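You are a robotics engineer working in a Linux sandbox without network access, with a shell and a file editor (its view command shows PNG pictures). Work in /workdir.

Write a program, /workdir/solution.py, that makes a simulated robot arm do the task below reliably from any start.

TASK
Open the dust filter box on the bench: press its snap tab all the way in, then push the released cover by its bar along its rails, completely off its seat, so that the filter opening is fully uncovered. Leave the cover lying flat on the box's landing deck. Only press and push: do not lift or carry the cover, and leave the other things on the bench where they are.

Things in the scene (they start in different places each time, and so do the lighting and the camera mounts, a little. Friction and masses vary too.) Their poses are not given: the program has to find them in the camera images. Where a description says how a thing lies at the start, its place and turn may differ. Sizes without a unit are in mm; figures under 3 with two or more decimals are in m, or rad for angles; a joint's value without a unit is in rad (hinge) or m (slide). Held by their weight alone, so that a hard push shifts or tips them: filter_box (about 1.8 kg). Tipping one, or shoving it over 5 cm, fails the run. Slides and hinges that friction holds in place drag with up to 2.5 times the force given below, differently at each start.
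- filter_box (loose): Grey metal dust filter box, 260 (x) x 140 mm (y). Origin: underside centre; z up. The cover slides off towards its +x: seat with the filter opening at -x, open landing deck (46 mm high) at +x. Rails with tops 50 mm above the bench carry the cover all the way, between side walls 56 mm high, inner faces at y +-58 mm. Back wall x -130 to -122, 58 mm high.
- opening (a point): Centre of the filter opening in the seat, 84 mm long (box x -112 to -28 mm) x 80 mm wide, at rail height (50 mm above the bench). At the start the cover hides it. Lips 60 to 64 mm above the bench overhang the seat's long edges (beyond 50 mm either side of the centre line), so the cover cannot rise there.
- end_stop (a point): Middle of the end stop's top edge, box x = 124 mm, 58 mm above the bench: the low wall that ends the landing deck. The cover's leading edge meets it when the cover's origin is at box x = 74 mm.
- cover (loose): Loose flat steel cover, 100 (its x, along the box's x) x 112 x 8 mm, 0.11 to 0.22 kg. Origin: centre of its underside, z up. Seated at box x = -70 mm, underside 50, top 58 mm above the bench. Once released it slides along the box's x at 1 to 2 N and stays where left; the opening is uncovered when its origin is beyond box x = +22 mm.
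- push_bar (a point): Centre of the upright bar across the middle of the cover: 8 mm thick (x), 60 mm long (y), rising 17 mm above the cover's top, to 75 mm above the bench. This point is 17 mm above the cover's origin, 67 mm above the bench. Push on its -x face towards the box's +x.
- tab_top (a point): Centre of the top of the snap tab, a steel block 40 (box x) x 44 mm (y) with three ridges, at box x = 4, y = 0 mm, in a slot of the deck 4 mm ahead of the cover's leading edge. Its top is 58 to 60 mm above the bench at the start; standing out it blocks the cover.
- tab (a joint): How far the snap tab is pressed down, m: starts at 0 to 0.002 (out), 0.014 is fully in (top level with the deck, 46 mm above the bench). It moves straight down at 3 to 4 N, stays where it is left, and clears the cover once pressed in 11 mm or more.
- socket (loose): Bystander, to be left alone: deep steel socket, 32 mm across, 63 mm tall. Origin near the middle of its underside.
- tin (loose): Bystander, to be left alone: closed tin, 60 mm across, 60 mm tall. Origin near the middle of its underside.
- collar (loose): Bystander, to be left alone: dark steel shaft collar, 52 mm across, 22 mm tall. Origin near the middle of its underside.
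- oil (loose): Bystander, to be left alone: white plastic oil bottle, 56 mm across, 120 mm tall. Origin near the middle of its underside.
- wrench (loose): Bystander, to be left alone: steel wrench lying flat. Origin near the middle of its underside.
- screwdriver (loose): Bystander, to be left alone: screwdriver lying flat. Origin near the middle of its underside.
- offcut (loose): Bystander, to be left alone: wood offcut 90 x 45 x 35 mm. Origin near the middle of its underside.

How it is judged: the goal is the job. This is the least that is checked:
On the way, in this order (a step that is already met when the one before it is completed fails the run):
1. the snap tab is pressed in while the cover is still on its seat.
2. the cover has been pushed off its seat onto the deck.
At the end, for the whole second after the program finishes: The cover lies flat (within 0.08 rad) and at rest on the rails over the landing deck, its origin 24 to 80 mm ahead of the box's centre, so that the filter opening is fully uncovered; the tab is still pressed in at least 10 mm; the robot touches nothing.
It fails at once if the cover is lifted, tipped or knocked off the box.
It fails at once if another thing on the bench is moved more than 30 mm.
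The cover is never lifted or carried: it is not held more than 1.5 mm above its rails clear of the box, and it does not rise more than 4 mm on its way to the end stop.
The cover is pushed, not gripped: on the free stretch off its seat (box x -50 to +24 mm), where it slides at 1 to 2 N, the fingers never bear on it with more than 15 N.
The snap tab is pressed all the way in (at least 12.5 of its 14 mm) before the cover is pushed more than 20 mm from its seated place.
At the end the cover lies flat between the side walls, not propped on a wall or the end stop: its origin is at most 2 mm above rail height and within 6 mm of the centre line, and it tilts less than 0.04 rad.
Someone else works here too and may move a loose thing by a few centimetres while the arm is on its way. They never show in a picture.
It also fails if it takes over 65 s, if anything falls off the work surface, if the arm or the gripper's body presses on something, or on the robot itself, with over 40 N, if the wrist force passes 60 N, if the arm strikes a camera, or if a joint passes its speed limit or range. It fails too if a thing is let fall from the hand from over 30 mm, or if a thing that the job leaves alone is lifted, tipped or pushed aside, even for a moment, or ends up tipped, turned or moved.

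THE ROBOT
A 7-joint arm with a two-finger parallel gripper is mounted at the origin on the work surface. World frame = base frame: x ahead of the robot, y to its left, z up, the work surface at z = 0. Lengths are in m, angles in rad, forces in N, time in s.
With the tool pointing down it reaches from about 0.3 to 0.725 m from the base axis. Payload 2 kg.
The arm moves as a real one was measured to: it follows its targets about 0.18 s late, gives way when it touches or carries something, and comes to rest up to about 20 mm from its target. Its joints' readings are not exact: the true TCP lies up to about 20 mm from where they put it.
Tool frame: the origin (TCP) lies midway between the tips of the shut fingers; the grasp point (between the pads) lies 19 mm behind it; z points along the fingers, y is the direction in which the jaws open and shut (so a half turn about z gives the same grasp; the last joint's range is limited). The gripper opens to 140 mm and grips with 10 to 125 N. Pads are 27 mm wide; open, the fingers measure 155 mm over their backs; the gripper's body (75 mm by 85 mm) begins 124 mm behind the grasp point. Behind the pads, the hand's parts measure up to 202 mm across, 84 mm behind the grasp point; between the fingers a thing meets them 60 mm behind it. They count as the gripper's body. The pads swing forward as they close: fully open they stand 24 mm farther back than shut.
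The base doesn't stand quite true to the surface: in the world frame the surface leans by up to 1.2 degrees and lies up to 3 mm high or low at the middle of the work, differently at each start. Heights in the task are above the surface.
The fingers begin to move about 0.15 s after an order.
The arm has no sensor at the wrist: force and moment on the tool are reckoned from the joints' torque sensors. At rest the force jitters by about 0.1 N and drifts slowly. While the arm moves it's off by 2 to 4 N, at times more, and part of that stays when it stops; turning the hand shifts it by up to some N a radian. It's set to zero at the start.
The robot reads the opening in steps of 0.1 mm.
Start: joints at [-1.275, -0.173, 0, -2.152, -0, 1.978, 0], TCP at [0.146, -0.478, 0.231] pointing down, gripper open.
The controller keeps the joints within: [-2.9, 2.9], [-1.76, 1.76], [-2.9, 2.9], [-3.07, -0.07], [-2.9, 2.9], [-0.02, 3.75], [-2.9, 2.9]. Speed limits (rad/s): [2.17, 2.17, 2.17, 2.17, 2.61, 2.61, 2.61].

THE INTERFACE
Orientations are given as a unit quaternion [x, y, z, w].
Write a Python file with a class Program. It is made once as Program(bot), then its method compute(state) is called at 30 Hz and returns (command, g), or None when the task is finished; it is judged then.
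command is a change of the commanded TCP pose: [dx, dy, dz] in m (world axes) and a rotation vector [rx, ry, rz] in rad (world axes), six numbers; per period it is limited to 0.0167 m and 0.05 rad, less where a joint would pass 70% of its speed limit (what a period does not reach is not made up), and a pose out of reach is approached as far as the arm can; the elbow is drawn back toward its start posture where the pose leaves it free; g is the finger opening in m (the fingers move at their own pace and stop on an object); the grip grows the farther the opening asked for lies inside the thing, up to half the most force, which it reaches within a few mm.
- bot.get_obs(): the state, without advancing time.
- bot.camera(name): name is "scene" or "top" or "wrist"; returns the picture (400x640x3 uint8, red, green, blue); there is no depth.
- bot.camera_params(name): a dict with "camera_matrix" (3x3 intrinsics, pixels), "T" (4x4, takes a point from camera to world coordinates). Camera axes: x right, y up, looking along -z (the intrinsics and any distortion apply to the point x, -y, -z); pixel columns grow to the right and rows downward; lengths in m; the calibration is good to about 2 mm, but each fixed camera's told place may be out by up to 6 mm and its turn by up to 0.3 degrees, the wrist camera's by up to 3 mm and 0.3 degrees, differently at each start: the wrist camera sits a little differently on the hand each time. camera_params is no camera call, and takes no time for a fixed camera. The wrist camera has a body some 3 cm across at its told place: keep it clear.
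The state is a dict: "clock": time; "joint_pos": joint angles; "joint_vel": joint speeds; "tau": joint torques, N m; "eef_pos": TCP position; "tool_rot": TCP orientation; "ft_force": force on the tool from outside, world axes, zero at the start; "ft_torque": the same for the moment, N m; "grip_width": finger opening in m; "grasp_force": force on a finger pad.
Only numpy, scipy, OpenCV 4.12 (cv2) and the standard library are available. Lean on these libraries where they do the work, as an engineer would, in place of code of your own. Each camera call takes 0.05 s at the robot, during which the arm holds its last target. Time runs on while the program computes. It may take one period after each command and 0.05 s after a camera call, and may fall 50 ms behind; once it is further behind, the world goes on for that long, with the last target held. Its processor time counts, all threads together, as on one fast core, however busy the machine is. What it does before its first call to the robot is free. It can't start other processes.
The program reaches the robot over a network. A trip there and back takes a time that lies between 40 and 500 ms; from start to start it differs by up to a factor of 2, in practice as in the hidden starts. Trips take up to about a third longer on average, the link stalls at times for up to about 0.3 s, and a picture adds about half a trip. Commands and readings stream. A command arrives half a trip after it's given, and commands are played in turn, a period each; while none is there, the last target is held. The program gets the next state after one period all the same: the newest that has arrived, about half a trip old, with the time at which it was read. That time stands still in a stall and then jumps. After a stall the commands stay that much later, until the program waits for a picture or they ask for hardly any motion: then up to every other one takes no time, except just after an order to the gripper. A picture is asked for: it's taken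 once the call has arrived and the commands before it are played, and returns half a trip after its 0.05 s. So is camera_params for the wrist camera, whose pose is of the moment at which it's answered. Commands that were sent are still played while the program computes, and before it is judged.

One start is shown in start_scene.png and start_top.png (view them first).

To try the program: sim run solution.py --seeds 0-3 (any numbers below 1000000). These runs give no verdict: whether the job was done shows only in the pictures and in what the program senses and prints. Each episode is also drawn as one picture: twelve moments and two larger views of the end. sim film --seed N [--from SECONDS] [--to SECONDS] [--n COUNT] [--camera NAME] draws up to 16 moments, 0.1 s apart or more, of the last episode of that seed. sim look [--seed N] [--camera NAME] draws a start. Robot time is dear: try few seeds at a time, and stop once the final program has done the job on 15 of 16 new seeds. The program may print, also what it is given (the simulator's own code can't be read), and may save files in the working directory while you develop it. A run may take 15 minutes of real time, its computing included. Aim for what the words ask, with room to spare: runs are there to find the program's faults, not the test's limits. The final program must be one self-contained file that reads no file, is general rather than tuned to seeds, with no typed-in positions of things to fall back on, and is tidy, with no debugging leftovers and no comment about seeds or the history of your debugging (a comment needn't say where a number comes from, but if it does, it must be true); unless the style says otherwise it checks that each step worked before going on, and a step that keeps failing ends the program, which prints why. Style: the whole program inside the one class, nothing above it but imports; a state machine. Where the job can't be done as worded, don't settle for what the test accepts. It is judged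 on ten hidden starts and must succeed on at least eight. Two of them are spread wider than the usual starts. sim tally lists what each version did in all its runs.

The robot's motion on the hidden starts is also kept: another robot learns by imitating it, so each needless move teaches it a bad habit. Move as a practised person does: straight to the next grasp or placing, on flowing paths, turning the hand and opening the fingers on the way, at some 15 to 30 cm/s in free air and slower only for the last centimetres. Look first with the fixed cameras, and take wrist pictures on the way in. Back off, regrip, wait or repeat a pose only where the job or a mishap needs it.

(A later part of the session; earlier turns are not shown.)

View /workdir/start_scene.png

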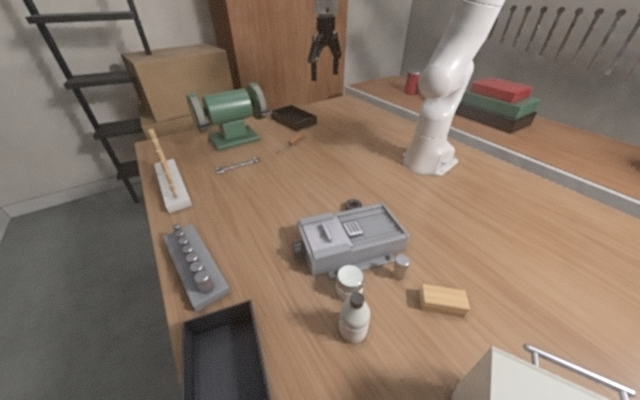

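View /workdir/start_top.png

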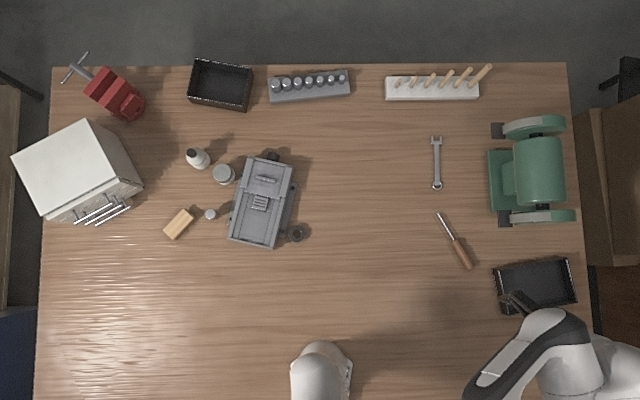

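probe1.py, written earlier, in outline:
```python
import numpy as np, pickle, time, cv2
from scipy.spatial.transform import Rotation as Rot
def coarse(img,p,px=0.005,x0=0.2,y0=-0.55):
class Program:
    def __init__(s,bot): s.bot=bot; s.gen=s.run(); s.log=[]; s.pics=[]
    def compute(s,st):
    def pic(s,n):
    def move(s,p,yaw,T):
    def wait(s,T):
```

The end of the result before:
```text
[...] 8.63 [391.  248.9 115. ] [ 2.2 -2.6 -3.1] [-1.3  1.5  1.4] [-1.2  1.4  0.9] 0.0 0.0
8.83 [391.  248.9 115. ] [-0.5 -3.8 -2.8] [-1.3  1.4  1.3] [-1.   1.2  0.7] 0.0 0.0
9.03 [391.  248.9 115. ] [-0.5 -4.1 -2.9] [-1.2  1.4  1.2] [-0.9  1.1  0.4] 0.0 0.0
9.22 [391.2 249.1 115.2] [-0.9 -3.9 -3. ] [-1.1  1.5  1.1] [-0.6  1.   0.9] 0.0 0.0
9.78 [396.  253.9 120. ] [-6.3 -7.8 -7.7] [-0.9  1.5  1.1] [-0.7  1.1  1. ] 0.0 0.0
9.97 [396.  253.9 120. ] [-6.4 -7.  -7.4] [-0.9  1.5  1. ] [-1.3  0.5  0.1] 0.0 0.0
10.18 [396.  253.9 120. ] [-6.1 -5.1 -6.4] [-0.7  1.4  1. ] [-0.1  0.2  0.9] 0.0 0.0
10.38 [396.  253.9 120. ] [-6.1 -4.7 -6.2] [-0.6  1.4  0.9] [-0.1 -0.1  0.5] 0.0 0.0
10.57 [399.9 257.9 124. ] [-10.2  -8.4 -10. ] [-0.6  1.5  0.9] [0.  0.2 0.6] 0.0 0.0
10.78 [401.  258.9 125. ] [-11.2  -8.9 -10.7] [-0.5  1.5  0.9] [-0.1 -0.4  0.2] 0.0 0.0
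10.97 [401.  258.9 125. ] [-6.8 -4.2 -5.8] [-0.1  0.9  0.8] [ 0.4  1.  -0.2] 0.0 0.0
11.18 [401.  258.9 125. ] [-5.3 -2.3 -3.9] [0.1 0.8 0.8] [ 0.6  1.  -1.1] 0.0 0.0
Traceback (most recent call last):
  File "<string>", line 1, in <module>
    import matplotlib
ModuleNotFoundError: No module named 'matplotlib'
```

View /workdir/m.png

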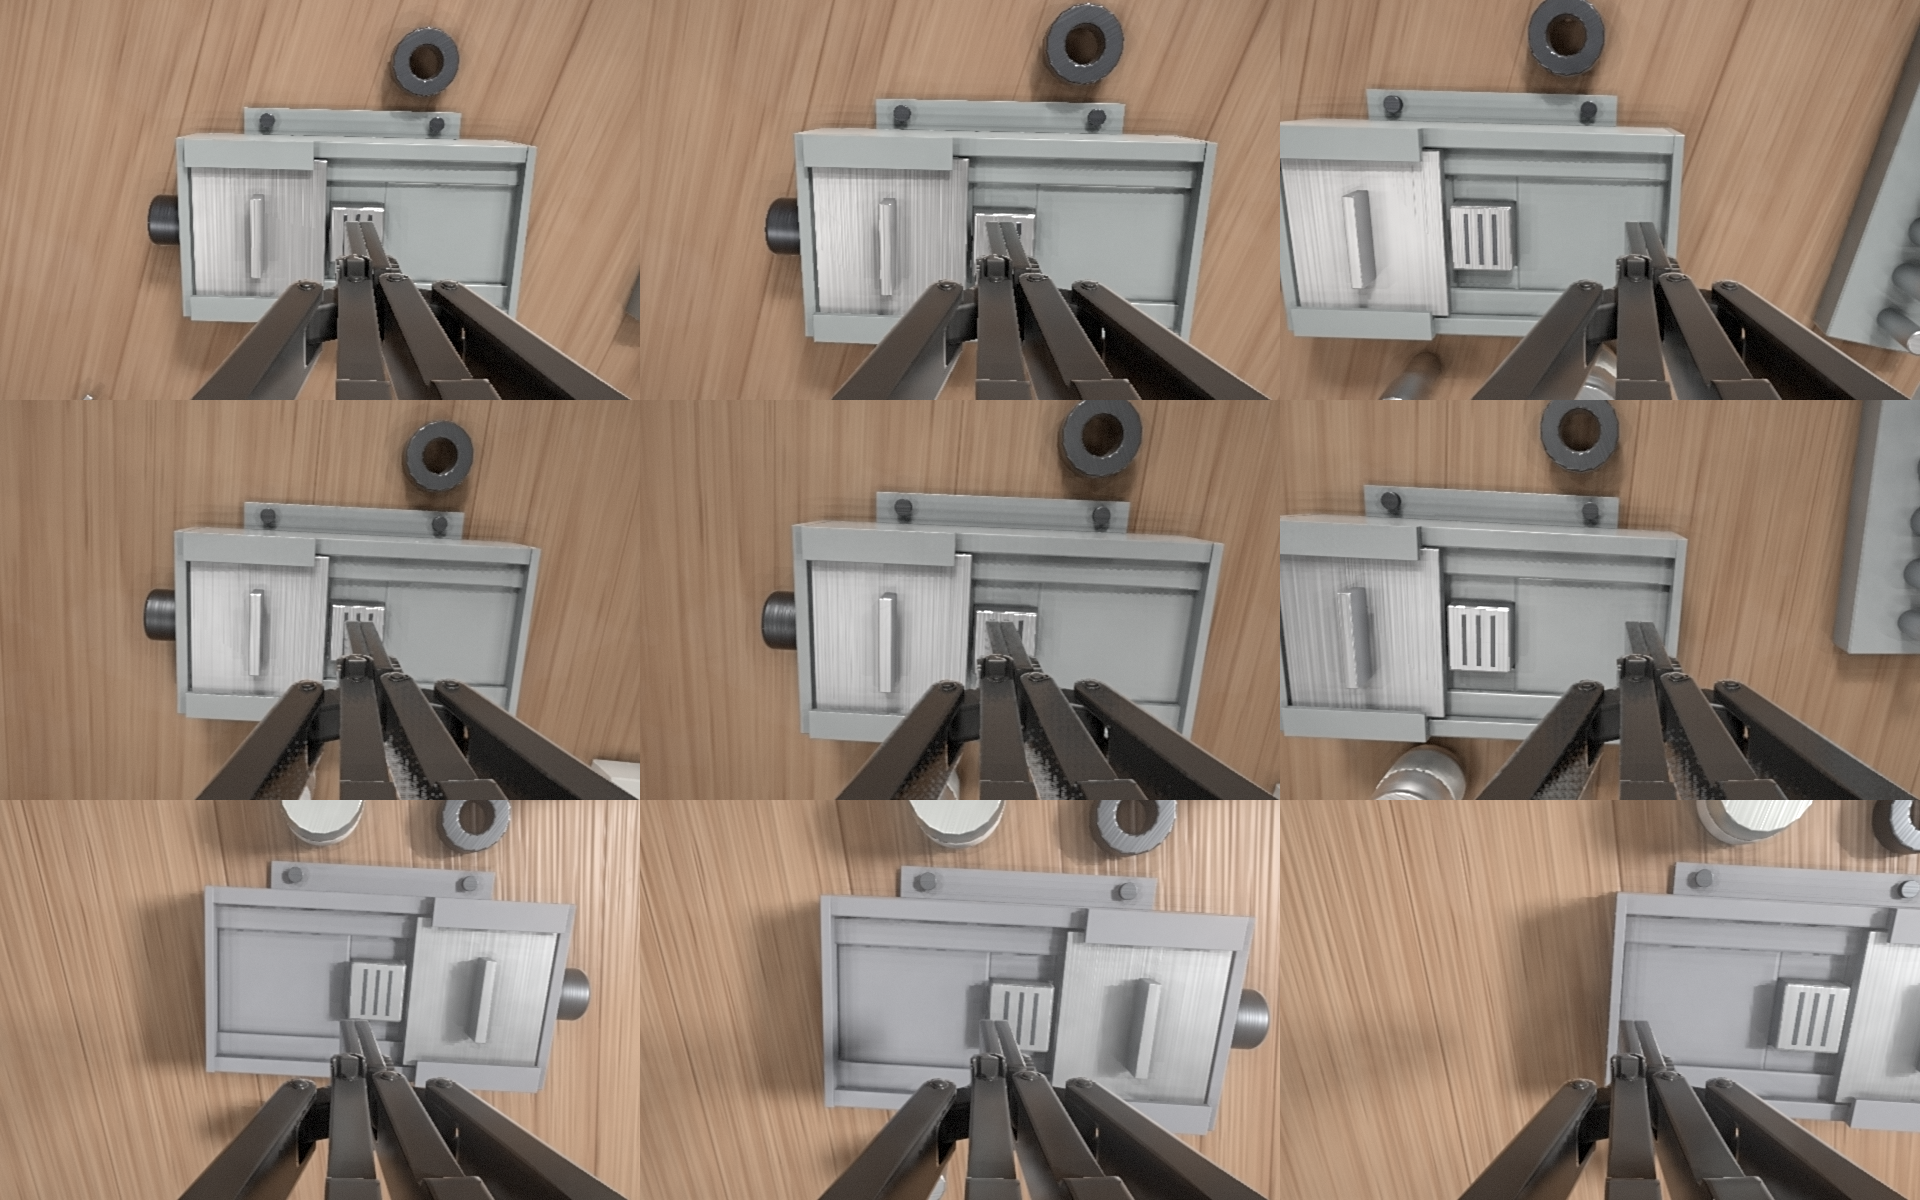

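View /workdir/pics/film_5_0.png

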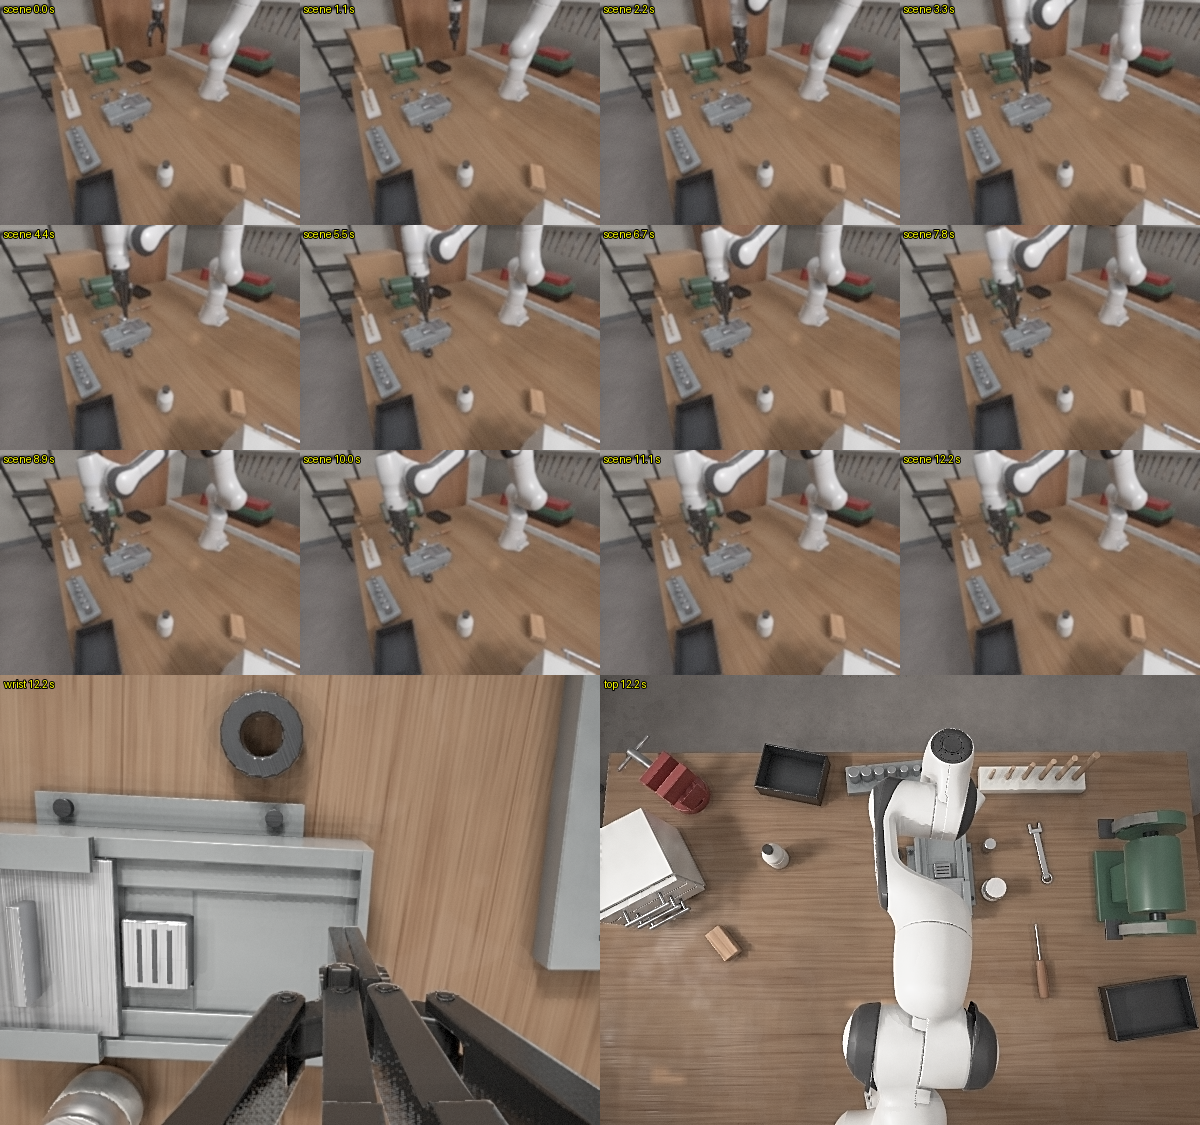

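```bash
cd /workdir; cat > t2.py <<'E'
import numpy as np,cv2,pickle,glob
D=[pickle.load(open(f,'rb')) for f in sorted(glob.glob('data/h_*'))]
o=[]
for d,i in ((D[1],2),(D[2],2)):
    w=[p for p in d['pics'] if p['n']=='wrist']
    o.append(cv2.resize(w[i]['im'][50:360,110:640,::-1],None,fx=3,fy=3,interpolation=cv2.INTER_CUBIC))
cv2.imwrite('m.png',np.vstack(o))
E
python t2.py
```

View /workdir/m.png

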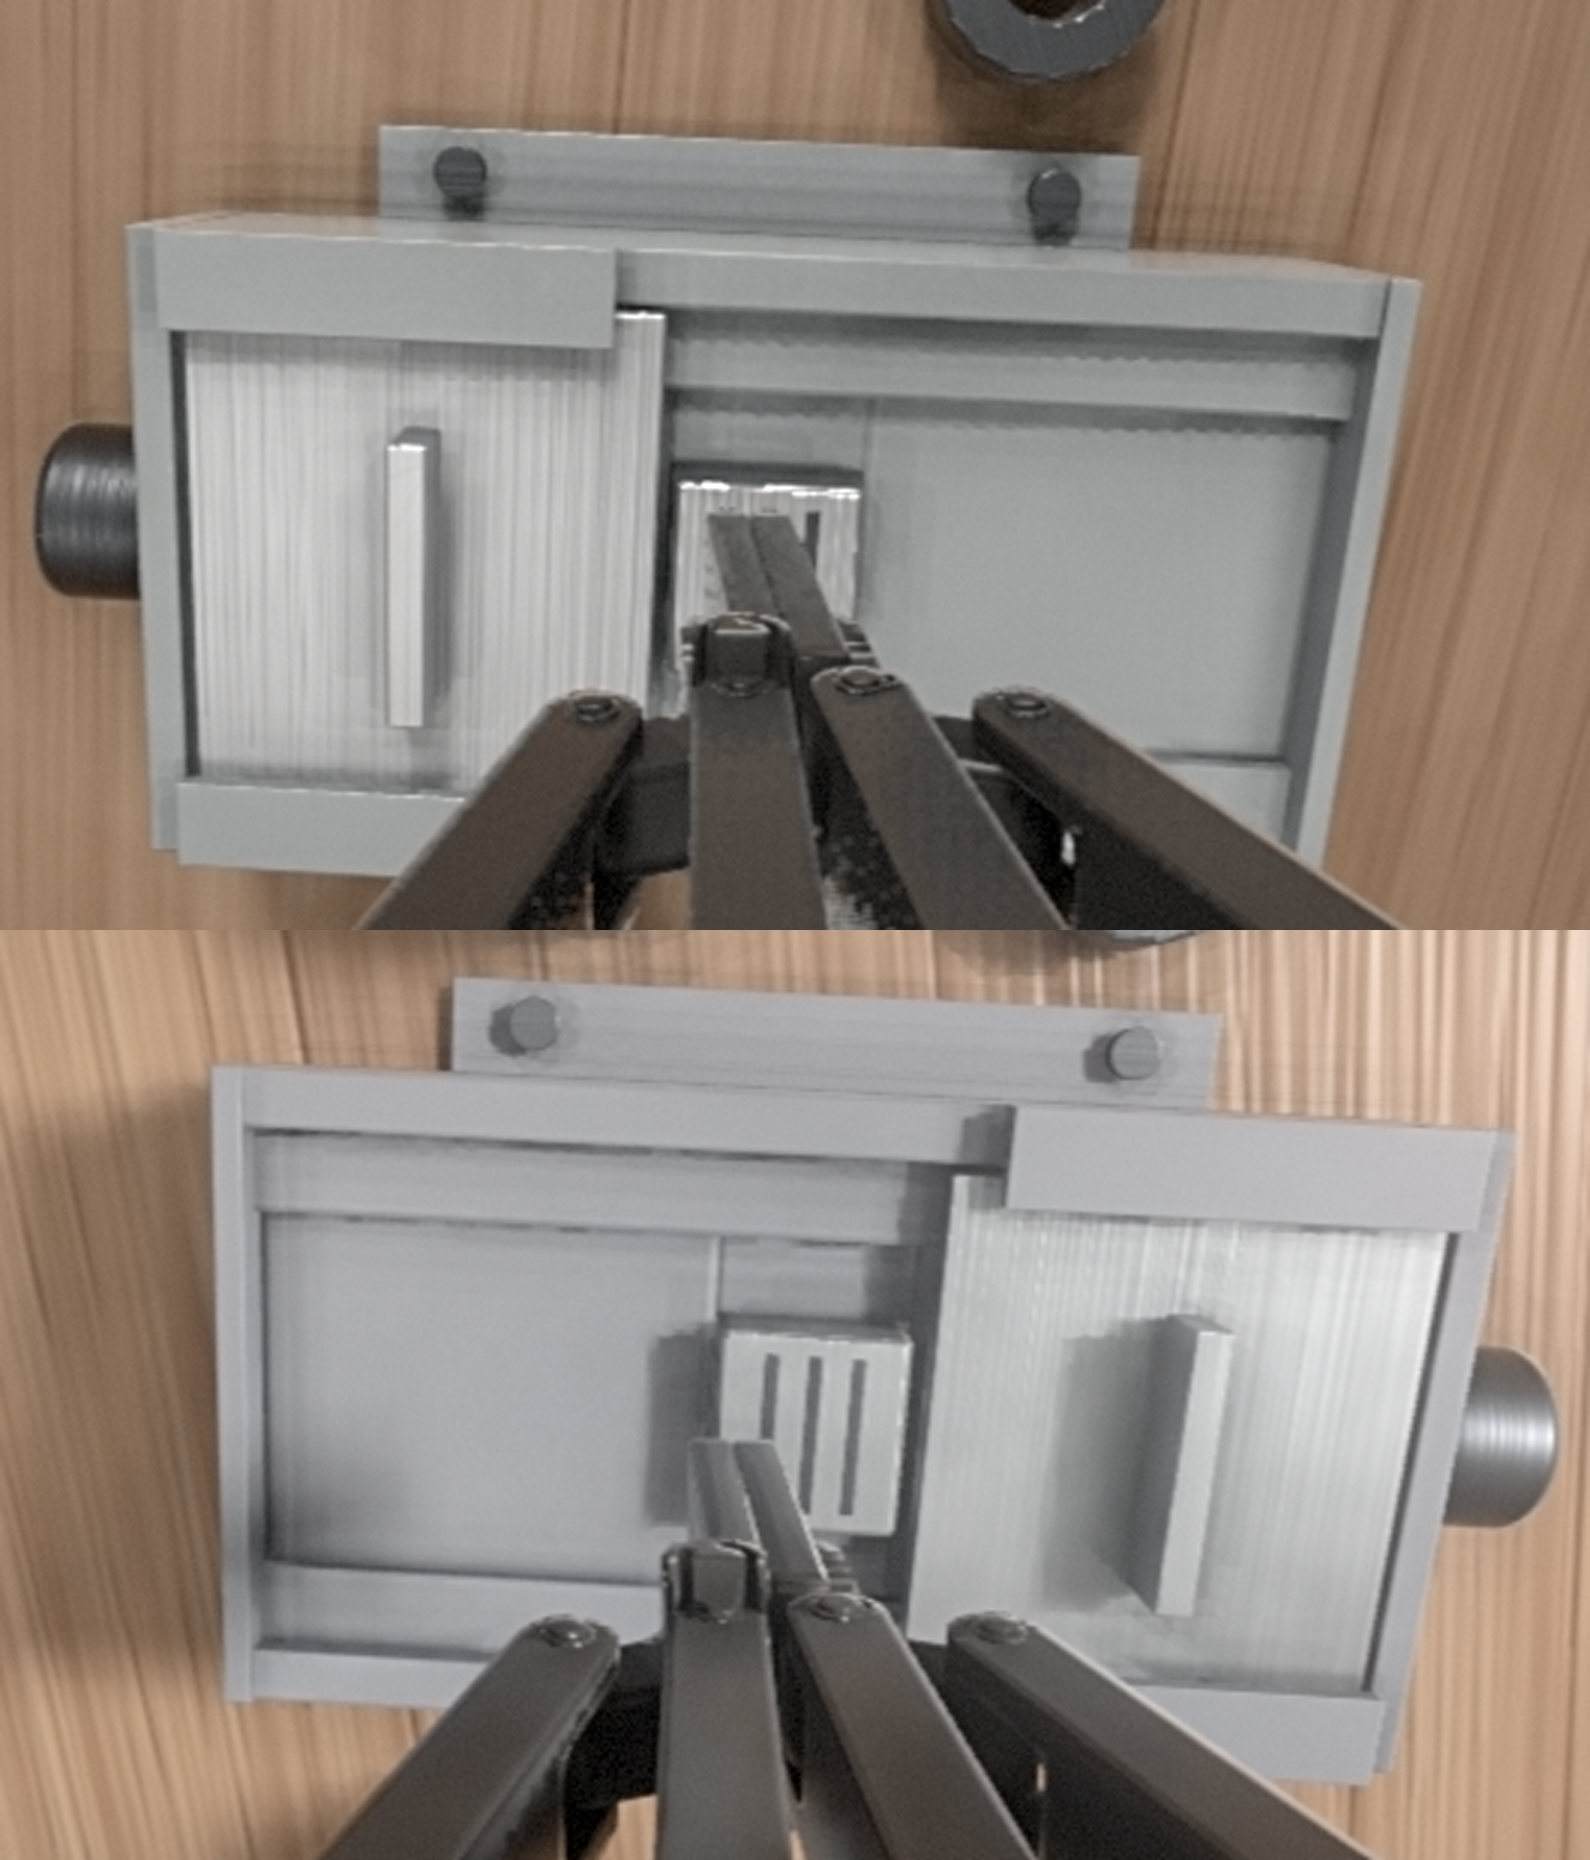

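```bash
cd /workdir; cat > t3.py <<'E'
import numpy as np,cv2,pickle,glob,time,itertools
from scipy.spatial.transform import Rotation as Rot
from scipy.optimize import least_squares
from scipy.ndimage import map_coordinates
np.set_printoptions(precision=1,suppress=True,linewidth=200)
D=[pickle.load(open(f,'rb')) for f in sorted(glob.glob('data/h_*'))]
S=np.array([(-130,130,70,56),(-130,-122,70,58),(124,130,70,58),(-122,-30,70,64),(-90,90,95,4)])*1e-3
def proj(P,X):
    h=X@P[:,:3].T+P[:,3];return h[...,:2]/h[...,2:]
def place(q,X): return Rot.from_euler('xyz',q[3:]).apply(X)+q[:3]
def model():
    C=[];pts=[];dirs=[];ids=[]
    for k,(x0,x1,y,z) in enumerate(S):
        c=np.array(list(itertools.product((x0,x1),(-y,y),(0,z))));C.append(c)
        for a,b in itertools.combinations(c,2):
            L=np.linalg.norm(b-a)
            if np.count_nonzero(b-a)==1 and a[2]==b[2] and L>0.012:
                for t in np.arange(0.004,L-0.003,0.005): pts.append(a+(b-a)*t/L);dirs.append((b-a)/L);ids.append(k)
    return C,np.array(pts),np.array(dirs),np.array(ids)
C,PT,DR,ID=model()
def samp(im,uv): return map_coordinates(im,[uv[...,1],uv[...,0]],order=1,mode='nearest')
def fit(im,P,q):
    f=cv2.GaussianBlur(im.astype(np.float32),(0,0),0.8);w=(f[...,0]-f[...,2])/(f[...,0]+f[...,2]+10)
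    free=np.zeros(w.shape,np.uint8);free[5:-5,5:-5]=1
    cv2.fillPoly(free,[np.array([(330,212),(378,212),(408,270),(465,270),(640,385),(640,400),(180,400),(290,270),(325,262)])],0)
    for rng in (30,16,8,4,3):
        m=np.zeros(w.shape,np.uint8)
        for c in C: cv2.fillConvexPoly(m,cv2.convexHull(np.round(proj(P,place(q,c))*16).astype(np.int32)),1,shift=4)
        uv=proj(P,place(q,PT));t=proj(P,place(q,PT+DR*1e-3))-uv;n=t[:,::-1]*[1,-1]/np.linalg.norm(t,axis=1)[:,None]
        m=m.astype(np.float32)
        sg=samp(m,uv-1.7*n)-samp(m,uv+1.7*n);ok=(abs(sg)>0.9)&(samp(free,uv)>0);n=n*np.sign(sg)[:,None]
        uv,n,X,I=uv[ok],n[ok],PT[ok],ID[ok]
        s=np.arange(-rng,rng+.1,.25);L=uv[:,None]+s[None,:,None]*n[:,None]
        g=samp(w,L+n[:,None])-samp(w,L-n[:,None]);j=g.argmax(1);good=g.max(1)>0.04
        tg=(uv+s[j][:,None]*n)[good];nn=n[good];XX=X[good]
        res=lambda q:np.r_[((proj(P,place(q,XX))-tg)*nn).sum(1),q[3:5]/0.02]
        r=least_squares(res,q,loss='cauchy',f_scale=rng/4,x_scale=[1,1,1,8,8,8],max_nfev=10);q=r.x
    return q,r.fun[:-2],XX,tg,ok.sum()
o=[]
for d in D:
    print(d['box']);q=np.array([d['box'][1],d['box'][2],0,0,0,d['box'][3]])
    for p in [p for p in d['pics'] if p['n']=='wrist']:
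        P=p['p']['camera_matrix']@np.diag([1,-1,-1])@np.linalg.inv(p['p']['T'])[:3]
        t=time.time();q,r,X,tg,n=fit(p['im'],P,q)
        print(place(q,[0.004,0,0.046])*1e3,np.degrees(q[3:]),len(r),n,np.median(abs(r)).round(2),round(time.time()-t,3))
        im=cv2.resize(p['im'][...,::-1],None,fx=2,fy=2,interpolation=cv2.INTER_CUBIC)
        for u in proj(P,place(q,X)): cv2.circle(im,tuple(np.round(u*2+.5).astype(int)),1,(0,0,255),-1)
        for x0,x1,y,z in np.array([(-120,-20,56,58),(-74,-66,30,75),(-16,24,22,59)])*1e-3:
            cv2.polylines(im,[np.round(proj(P,place(q,np.array([(x0,-y,z),(x1,-y,z),(x1,y,z),(x0,y,z)])))*2+.5).astype(np.int32)],True,(0,255,0))
        o.append(im[100:720,200:])
cv2.imwrite('m.png',np.vstack([np.hstack([o[4*i+1],o[4*i+2]]) for i in range(3)]))
E
python t3.py
```

View /workdir/m.png

```text
(0.90009605884552, 0.5800000000000001, -0.10000000000000003, np.float64(0.2792526803190927))
[ 590.2 -125.8   50.9] [-0.9 -3.5 15.6] 161 167 0.31 0.053
[ 588.5 -125.7   51.2] [-0.9 -3.4 15.6] 161 167 0.39 0.031
[ 588.2 -124.5   50.8] [-0.9 -3.2 15.7] 150 155 0.28 0.028
[ 590.6 -120.7   48. ] [-3.4 -0.7 15.6] 153 154 0.26 0.033
(0.9033584594726562, 0.5900000000000001, -0.11000000000000004, np.float64(0.06981317007977318))
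[ 594.8 -136.3   55.5] [-0.9 -3.1  2.2] 162 168 0.25 0.032
[ 593.1 -136.    55.9] [-1.1 -3.2  2.3] 161 167 0.28 0.03
[ 593.2 -134.6   55.2] [-0.7 -2.9  2.3] 149 155 0.28 0.028
[ 595.8 -136.8   50.8] [ 3.4 -1.1  2.2] 142 149 0.28 0.032
(0.897446870803833, 0.49, 0.235, np.float64(3.001966313430247))
[501.2 231.6  50.2] [  2.5   0.6 169.9] 189 199 0.48 0.045
[500.6 227.9  52. ] [  2.9   0.9 169.9] 164 171 0.3 0.047
[499.7 228.5  51.7] [  2.9   1.5 170. ] 162 169 0.49 0.038
[499.4 231.   52.1] [  2.4   0.8 169.9] 160 162 0.24 0.027
```

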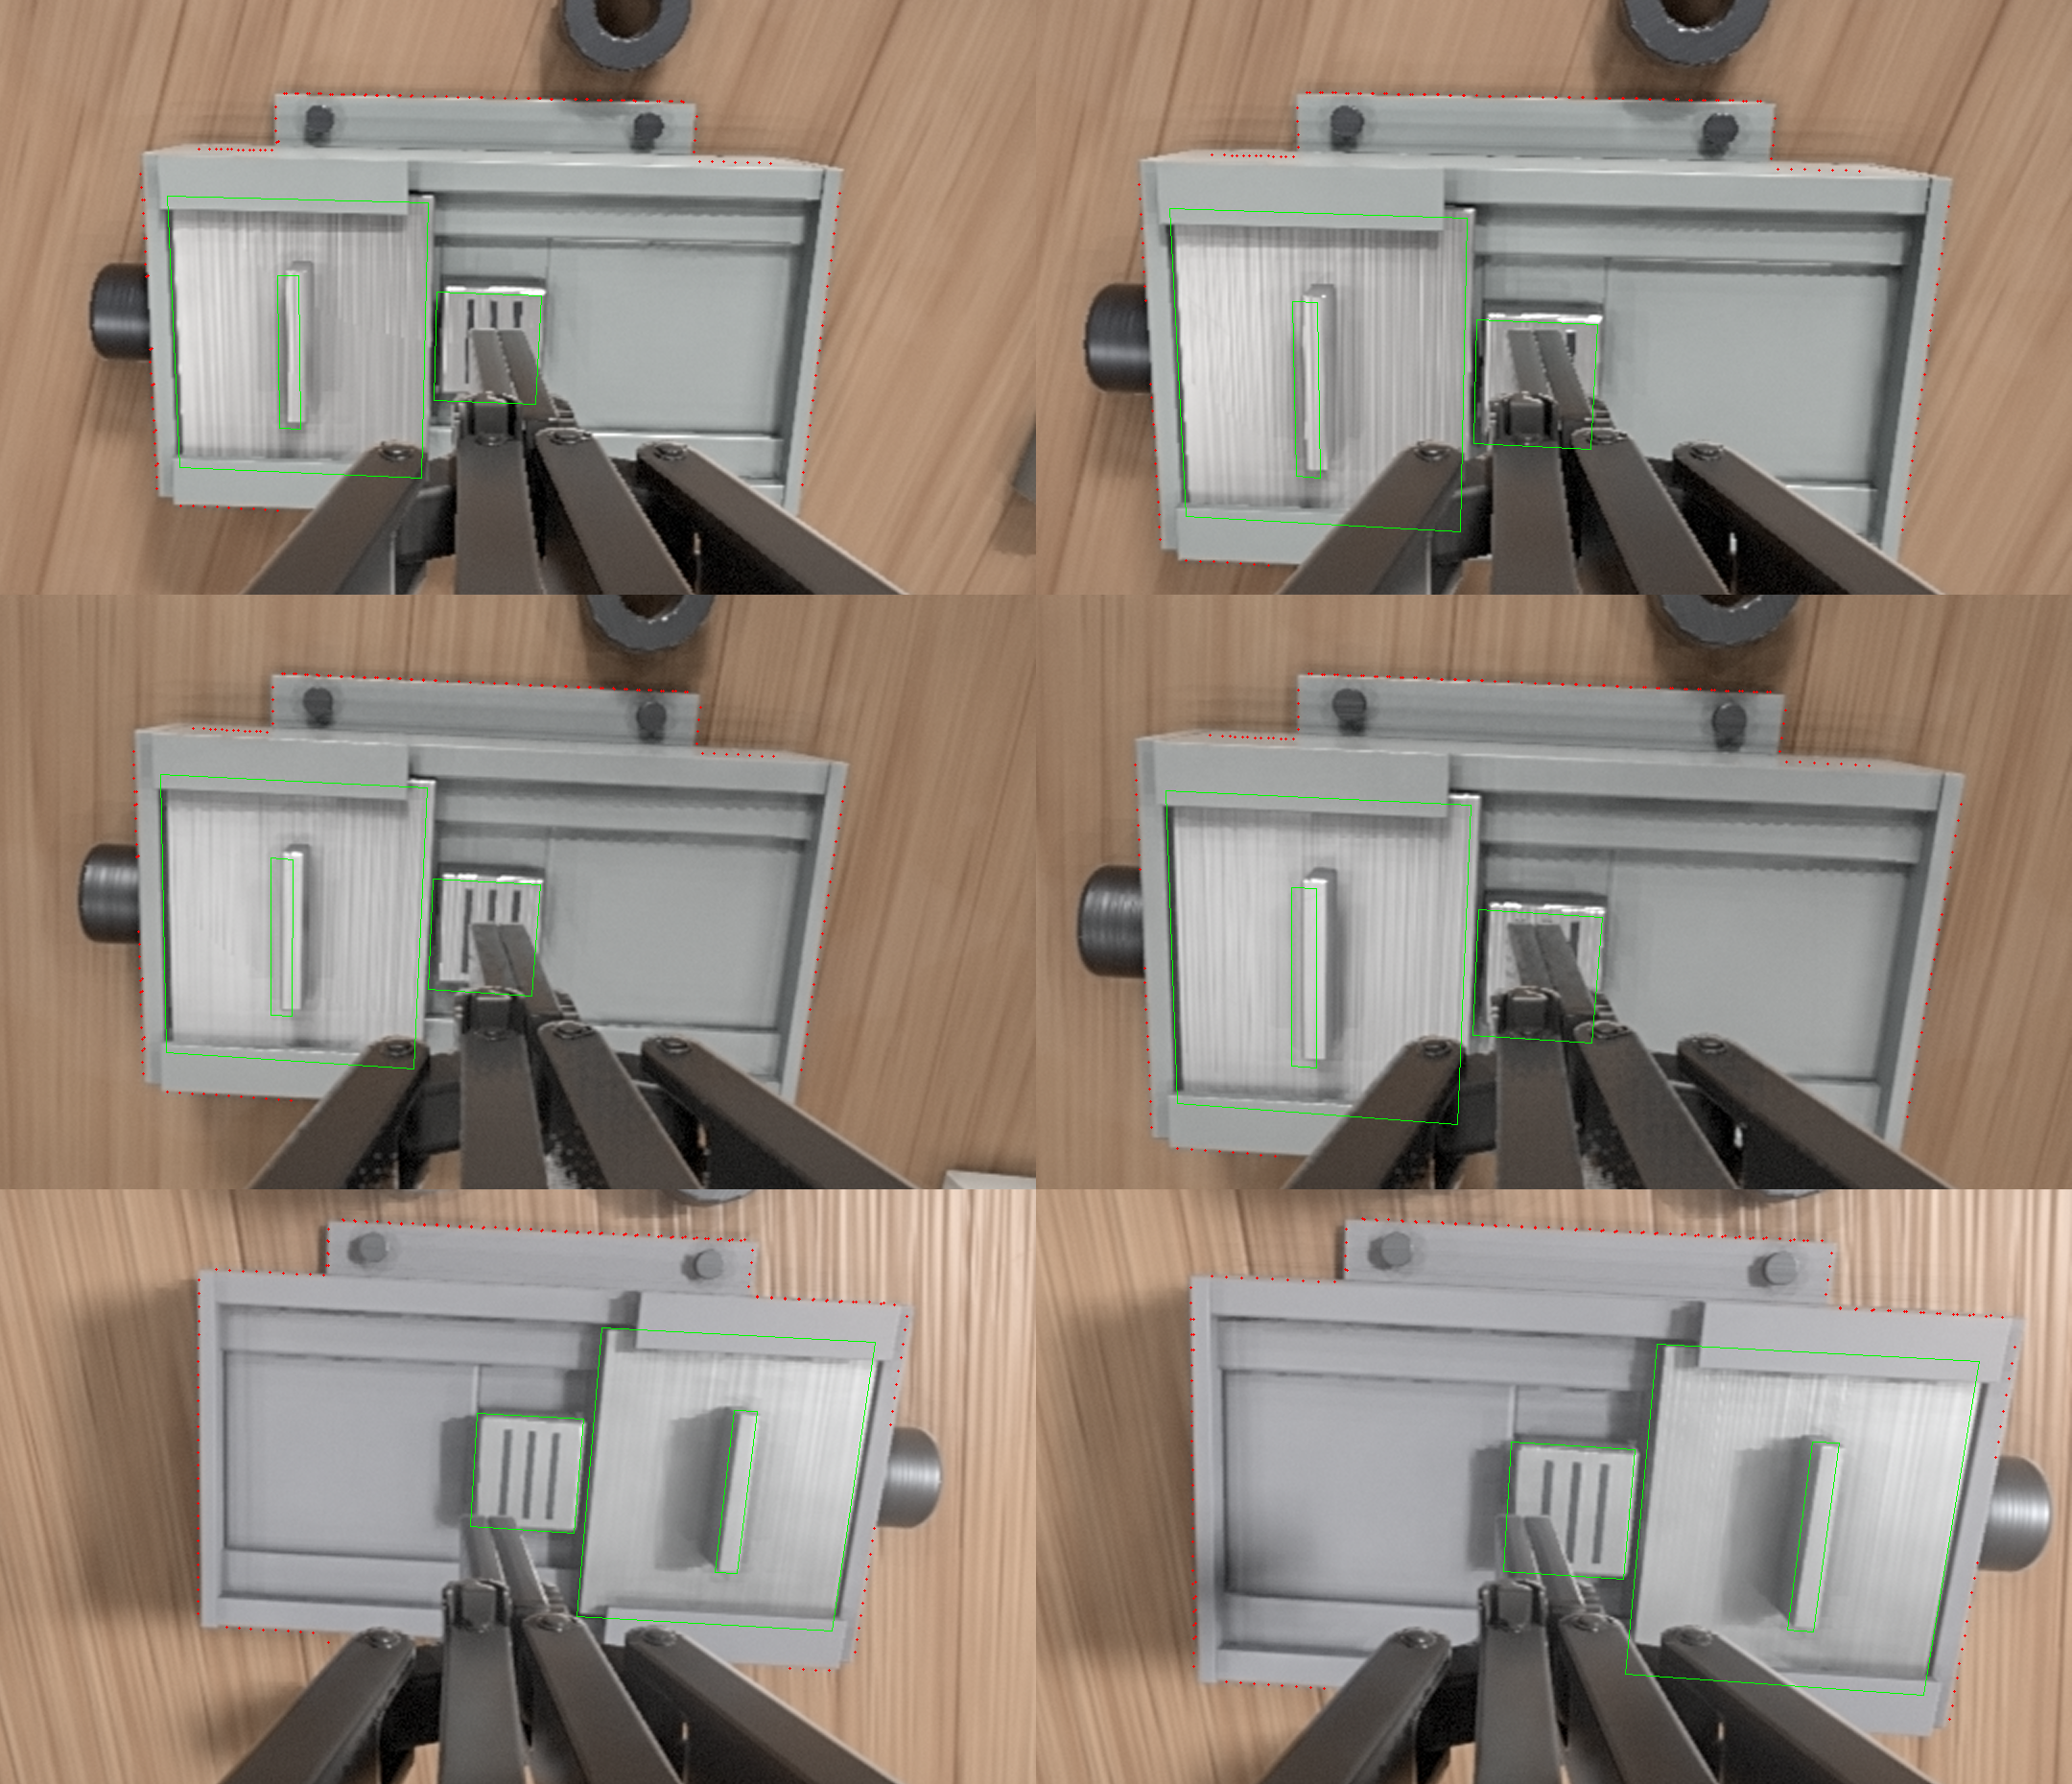

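```bash
cd /workdir; cat > t4.py <<'E'
exec(open('t3.py').read().split('o=[]')[0])
# named edges: (axis along, fixed coord, z, lo, hi, signal)
E={'end':('y',130,58,-66,66,'c'),'back':('y',-130,58,-66,66,'c'),
'fl_y':('x',95,4,-86,86,'cn'),'fl_x+':('y',90,4,76,92,'cn'),'fl_x-':('y',-90,4,76,92,'cn'),
'lipout':('x',70,64,-118,-34,'cf'),'wallout':('x',70,56,-20,120,'cf'),
'lipin_n':('x',50,64,-116,-36,'ln'),'lipin_f':('x',50,64,-116,-36,'lf'),'lipend':('y',-30,64,52,68,'ln'),
'wallin':('x',58,56,-12,120,'ln'),'stopin':('y',124,58,-54,54,'l'),'backin':('y',-122,58,-46,46,'l'),
'cov':('y',-20,58,-46,46,'l'),'bar+':('y',-66,75,-27,27,'l'),'bar-':('y',-74,75,-27,27,'l')}
obs=[];Q=[];PP=[]
for d in D:
    q=np.array([d['box'][1],d['box'][2],0,0,0,d['box'][3]])
    for p in [p for p in d['pics'] if p['n']=='wrist']:
        P=p['p']['camera_matrix']@np.diag([1,-1,-1])@np.linalg.inv(p['p']['T'])[:3]
        q=fit(p['im'],P,q)[0];Q.append(q);PP.append((P,p))
names=list(E)
free=np.zeros((400,640),np.uint8);free[5:-5,5:-5]=1
cv2.fillPoly(free,[np.array([(330,212),(378,212),(408,270),(465,270),(640,385),(640,400),(180,400),(290,270),(325,262)])],0)
def pj(P,X,k):
    u=proj(P,X);c=np.array([319,196.6]);r=(u-c)/445;return c+(u-c)*(1+k*(r*r).sum(-1,keepdims=True))
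off=np.zeros(len(names));k1=0
fixed=['end','back','lipin_n','lipin_f','lipout']
for rng in (5,4,2.5,2):
    obs=[]
    for (P,p),q in zip(PP,Q):
        f=cv2.GaussianBlur(p['im'].astype(np.float32),(0,0),0.8);w=(f[...,0]-f[...,2])/(f[...,0]+f[...,2]+10);l=np.log(f.mean(2)+5)
        side=np.sign(Rot.from_euler('xyz',q[3:]).inv().apply(p['p']['T'][:3,3]-q[:3])[1]);o=[]
        for i,(ax,c,z,lo,hi,sg) in enumerate(E.values()):
            t=np.arange(lo,hi+1,4.);m=side if sg[-1]=='n' else -side if sg[-1]=='f' else 1
            X=(np.c_[t,t*0+c*m,t*0+z] if ax=='x' else np.c_[t*0+c,t*m,t*0+z])*1e-3;N=np.array([0,m,0.] if ax=='x' else [1.,0,0])
            Y=X+N*off[i];uv=pj(P,place(q,Y),k1);tt=pj(P,place(q,Y+np.cross(N,[0,0,1e-3])),k1)-uv;n=tt[:,::-1]*[1,-1]/np.linalg.norm(tt,axis=1)[:,None]
            s=np.arange(-rng,rng+.1,.125);L=uv[:,None]+s[None,:,None]*n[:,None];im=w if sg[0]=='c' else l
            g=abs(samp(im,L+.7*n[:,None])-samp(im,L-.7*n[:,None]));ok=(samp(free,uv)>0)&(g.max(1)>.03)
            for a in np.where(ok)[0]: o.append(np.r_[X[a],N,uv[a]+s[g[a].argmax()]*n[a],n[a],i])
        obs.append(np.array(o))
    def res(v):
        r=[]
        for j,o in enumerate(obs):
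            r.append(((pj(PP[j][0],place(v[6*j:6*j+6],o[:,:3]+o[:,3:6]*v[72:-1][o[:,10].astype(int)][:,None]),v[-1])-o[:,6:8])*o[:,8:10]).sum(1))
        return np.r_[np.concatenate(r),v[72:-1]*np.array([1e5 if n in fixed else 100 for n in names])]
    r=least_squares(res,np.r_[np.ravel(Q),off,k1],loss='soft_l1',f_scale=.4,x_scale='jac',max_nfev=30);Q=r.x[:72].reshape(-1,6);off=r.x[72:-1];k1=r.x[-1]
print(k1,dict(zip(names,(off*1e3).round(1).tolist())),np.median(abs(r.fun)))
for q in Q: print(place(q,[0.004,0,0.046])*1e3,np.degrees(q[3:]))
E
python t4.py
```

```text
-0.006348393797284192 {'end': 0.0, 'back': -0.0, 'fl_y': -2.9, 'fl_x+': 0.2, 'fl_x-': -0.0, 'lipout': 0.0, 'wallout': -0.2, 'lipin_n': -0.0, 'lipin_f': -0.4, 'lipend': 0.5, 'wallin': -0.1, 'stopin': -0.8, 'backin': 2.9, 'cov': 0.2, 'bar+': 0.1, 'bar-': 1.3} 0.24860826719162898
[ 591.3 -122.5   51.6] [-0.7 -1.1 15.6]
[ 589.5 -122.5   51.9] [-0.8 -1.2 15.6]
[ 589.2 -121.2   51.6] [-0.8 -1.3 15.7]
[ 589.5 -120.    51.6] [-1.  -1.1 15.7]
[ 597.1 -133.4   56. ] [-0.8 -0.4  2.2]
[ 595.4 -133.2   56.3] [-0.8 -0.3  2.2]
[ 595.4 -131.4   55.9] [-0.7 -0.5  2.3]
[ 595.  -134.2   54.2] [2.9 0.4 1.2]
[502.7 231.9  52. ] [  0.2  -0.3 169.8]
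[501.8 228.4  54.4] [  0.6   0.2 169.9]
[501.4 228.9  54. ] [  0.6   0.2 170. ]
[499.6 231.9  57.2] [  0.3   0.1 170.1]
```

```bash
cd /workdir; mkdir -p looks; for s in $(seq 100 147); do f=$(sim look --seed $s --camera top | awk '{print $2}'); mv $f looks/$s.png; done; cat > t5.py <<'E'
import numpy as np,cv2,pickle,glob
from probe1 import coarse
p=pickle.load(open(sorted(glob.glob('data/s_*'))[0],'rb'))['top_p'];o=[]
P=p['camera_matrix']@np.diag([1,-1,-1])@np.linalg.inv(p['T'])[:3]
for f in sorted(glob.glob('looks/*')):
    im=cv2.imread(f);m,x,y,a=coarse(im[...,::-1].copy(),p);print(f,'%.2f %.3f %.3f r %.3f a %d'%(m,x,y,np.hypot(x,y),np.degrees(a)))
    X=np.array([(x+u*np.cos(a)-v*np.sin(a),y+u*np.sin(a)+v*np.cos(a),.055,1) for u,v in((-.13,-.07),(.13,-.07),(.13,.07),(-.13,.07))])@P.T
    cv2.polylines(im,[(X[:,:2]/X[:,2:]).round().astype(np.int32)],True,(0,255,0));o.append(im[80:300,160:480])
cv2.imwrite('m.png',np.vstack([np.hstack(o[i:i+6]) for i in range(0,48,6)]))
E
python t5.py
```

View /workdir/m.png

```text
looks/100.png 0.90 0.585 0.125 r 0.598 a 8
looks/101.png 0.90 0.540 -0.170 r 0.566 a 104
looks/102.png 0.91 0.490 0.050 r 0.493 a 56
looks/103.png 0.92 0.610 -0.070 r 0.614 a 156
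looks/104.png 0.90 0.545 0.160 r 0.568 a 24
looks/105.png 0.88 0.590 0.230 r 0.633 a 88
looks/106.png 0.90 0.635 -0.095 r 0.642 a 84
looks/107.png 0.93 0.530 -0.015 r 0.530 a 132
looks/108.png 0.90 0.580 -0.065 r 0.584 a 59
looks/109.png 0.91 0.590 0.085 r 0.596 a 56
looks/110.png 0.89 0.575 0.085 r 0.581 a 88
looks/111.png 0.92 0.490 -0.035 r 0.491 a 119
looks/112.png 0.91 0.595 0.115 r 0.606 a 4
looks/113.png 0.92 0.490 -0.075 r 0.496 a 108
looks/114.png 0.91 0.560 -0.090 r 0.567 a 124
looks/115.png 0.91 0.570 -0.035 r 0.571 a 148
looks/116.png 0.87 0.640 0.105 r 0.649 a 172
looks/117.png 0.91 0.510 -0.170 r 0.538 a 64
looks/118.png 0.92 0.550 0.145 r 0.569 a 40
looks/119.png 0.91 0.550 0.050 r 0.552 a 24
looks/120.png 0.92 0.620 -0.135 r 0.635 a 119
looks/121.png 0.90 0.605 -0.170 r 0.628 a 104
looks/122.png 0.91 0.530 -0.135 r 0.547 a 40
looks/123.png 0.91 0.490 -0.190 r 0.526 a 32
looks/124.png 0.92 0.510 -0.010 r 0.510 a 136
looks/125.png 0.91 0.580 -0.060 r 0.583 a 32
looks/126.png 0.89 0.600 0.160 r 0.621 a 176
looks/127.png 0.91 0.535 -0.155 r 0.557 a 164
looks/128.png 0.90 0.625 0.045 r 0.627 a 72
looks/129.png 0.92 0.555 -0.105 r 0.565 a 160
looks/130.png 0.91 0.430 -0.180 r 0.466 a 72
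looks/131.png 0.93 0.595 -0.040 r 0.596 a 24
looks/132.png 0.92 0.555 0.040 r 0.556 a 160
looks/133.png 0.92 0.485 0.010 r 0.485 a 104
looks/134.png 0.92 0.510 0.045 r 0.512 a 140
looks/135.png 0.90 0.605 -0.180 r 0.631 a 176
looks/136.png 0.91 0.610 -0.100 r 0.618 a 68
looks/137.png 0.92 0.615 -0.205 r 0.648 a 112
looks/138.png 0.91 0.595 0.110 r 0.605 a 168
looks/139.png 0.92 0.495 -0.040 r 0.497 a 12
looks/140.png 0.91 0.540 0.155 r 0.562 a 40
looks/141.png 0.92 0.505 0.060 r 0.509 a 32
looks/142.png 0.92 0.555 -0.120 r 0.568 a 172
looks/143.png 0.87 0.580 0.190 r 0.610 a 116
looks/144.png 0.90 0.555 -0.160 r 0.578 a 16
looks/145.png 0.90 0.430 -0.175 r 0.464 a 36
looks/146.png 0.90 0.530 -0.080 r 0.536 a 59
looks/147.png 0.92 0.470 0.050 r 0.473 a 100
```

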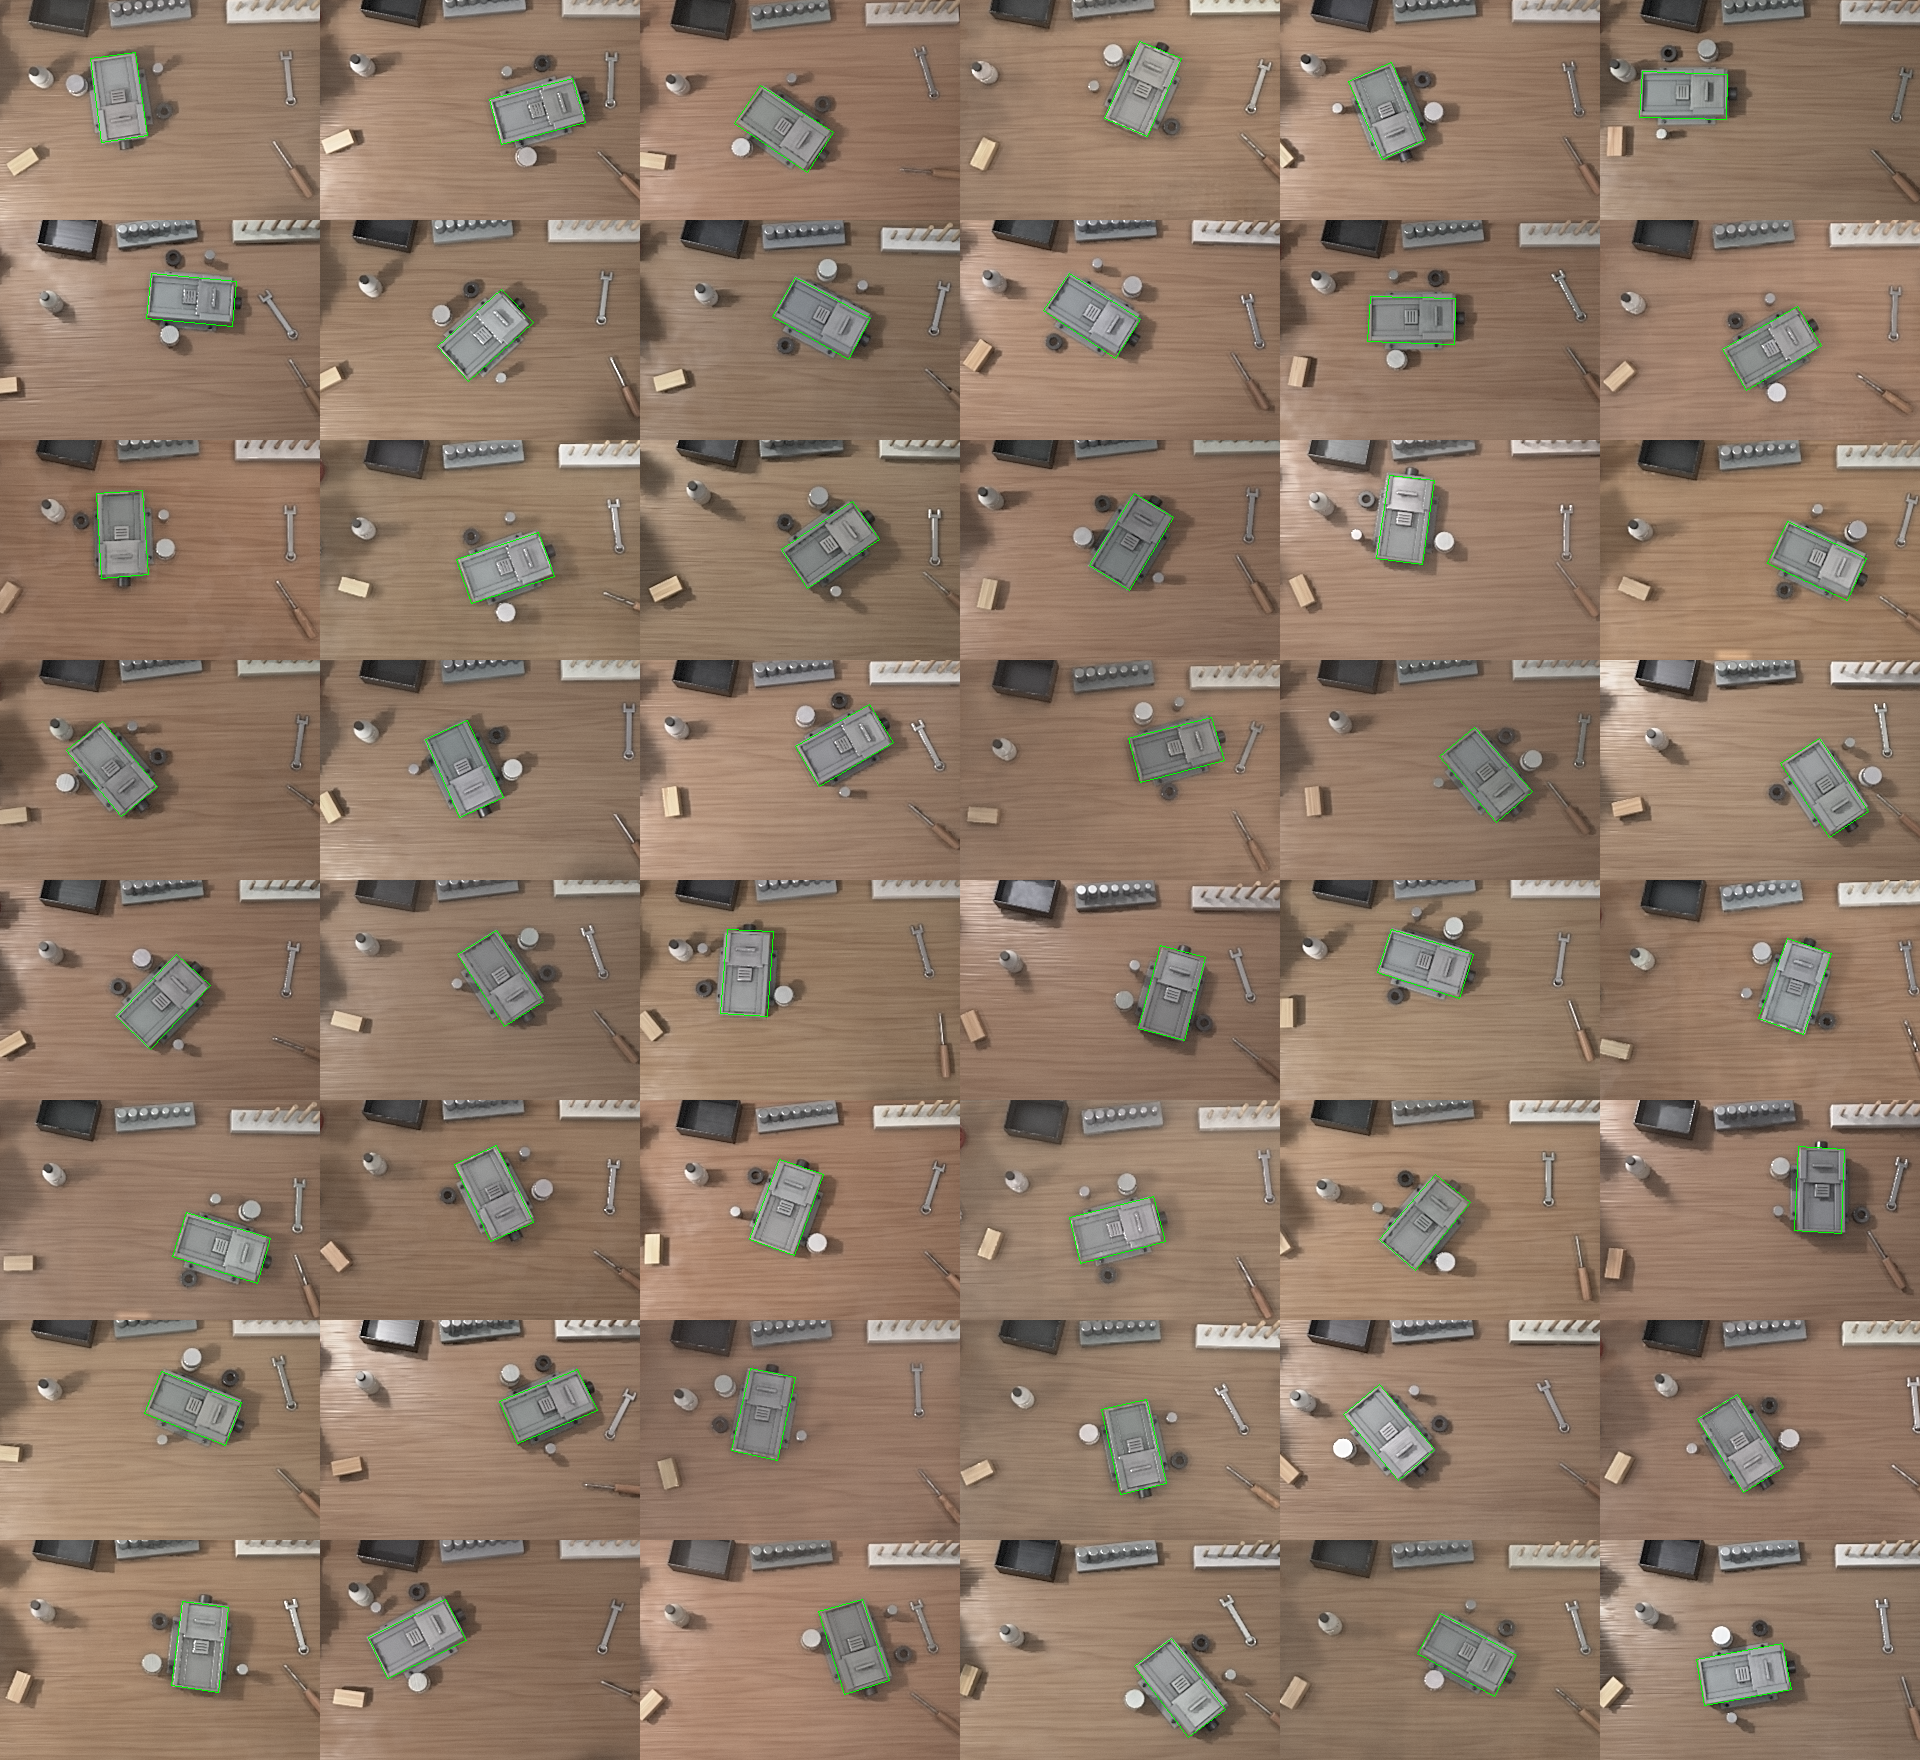

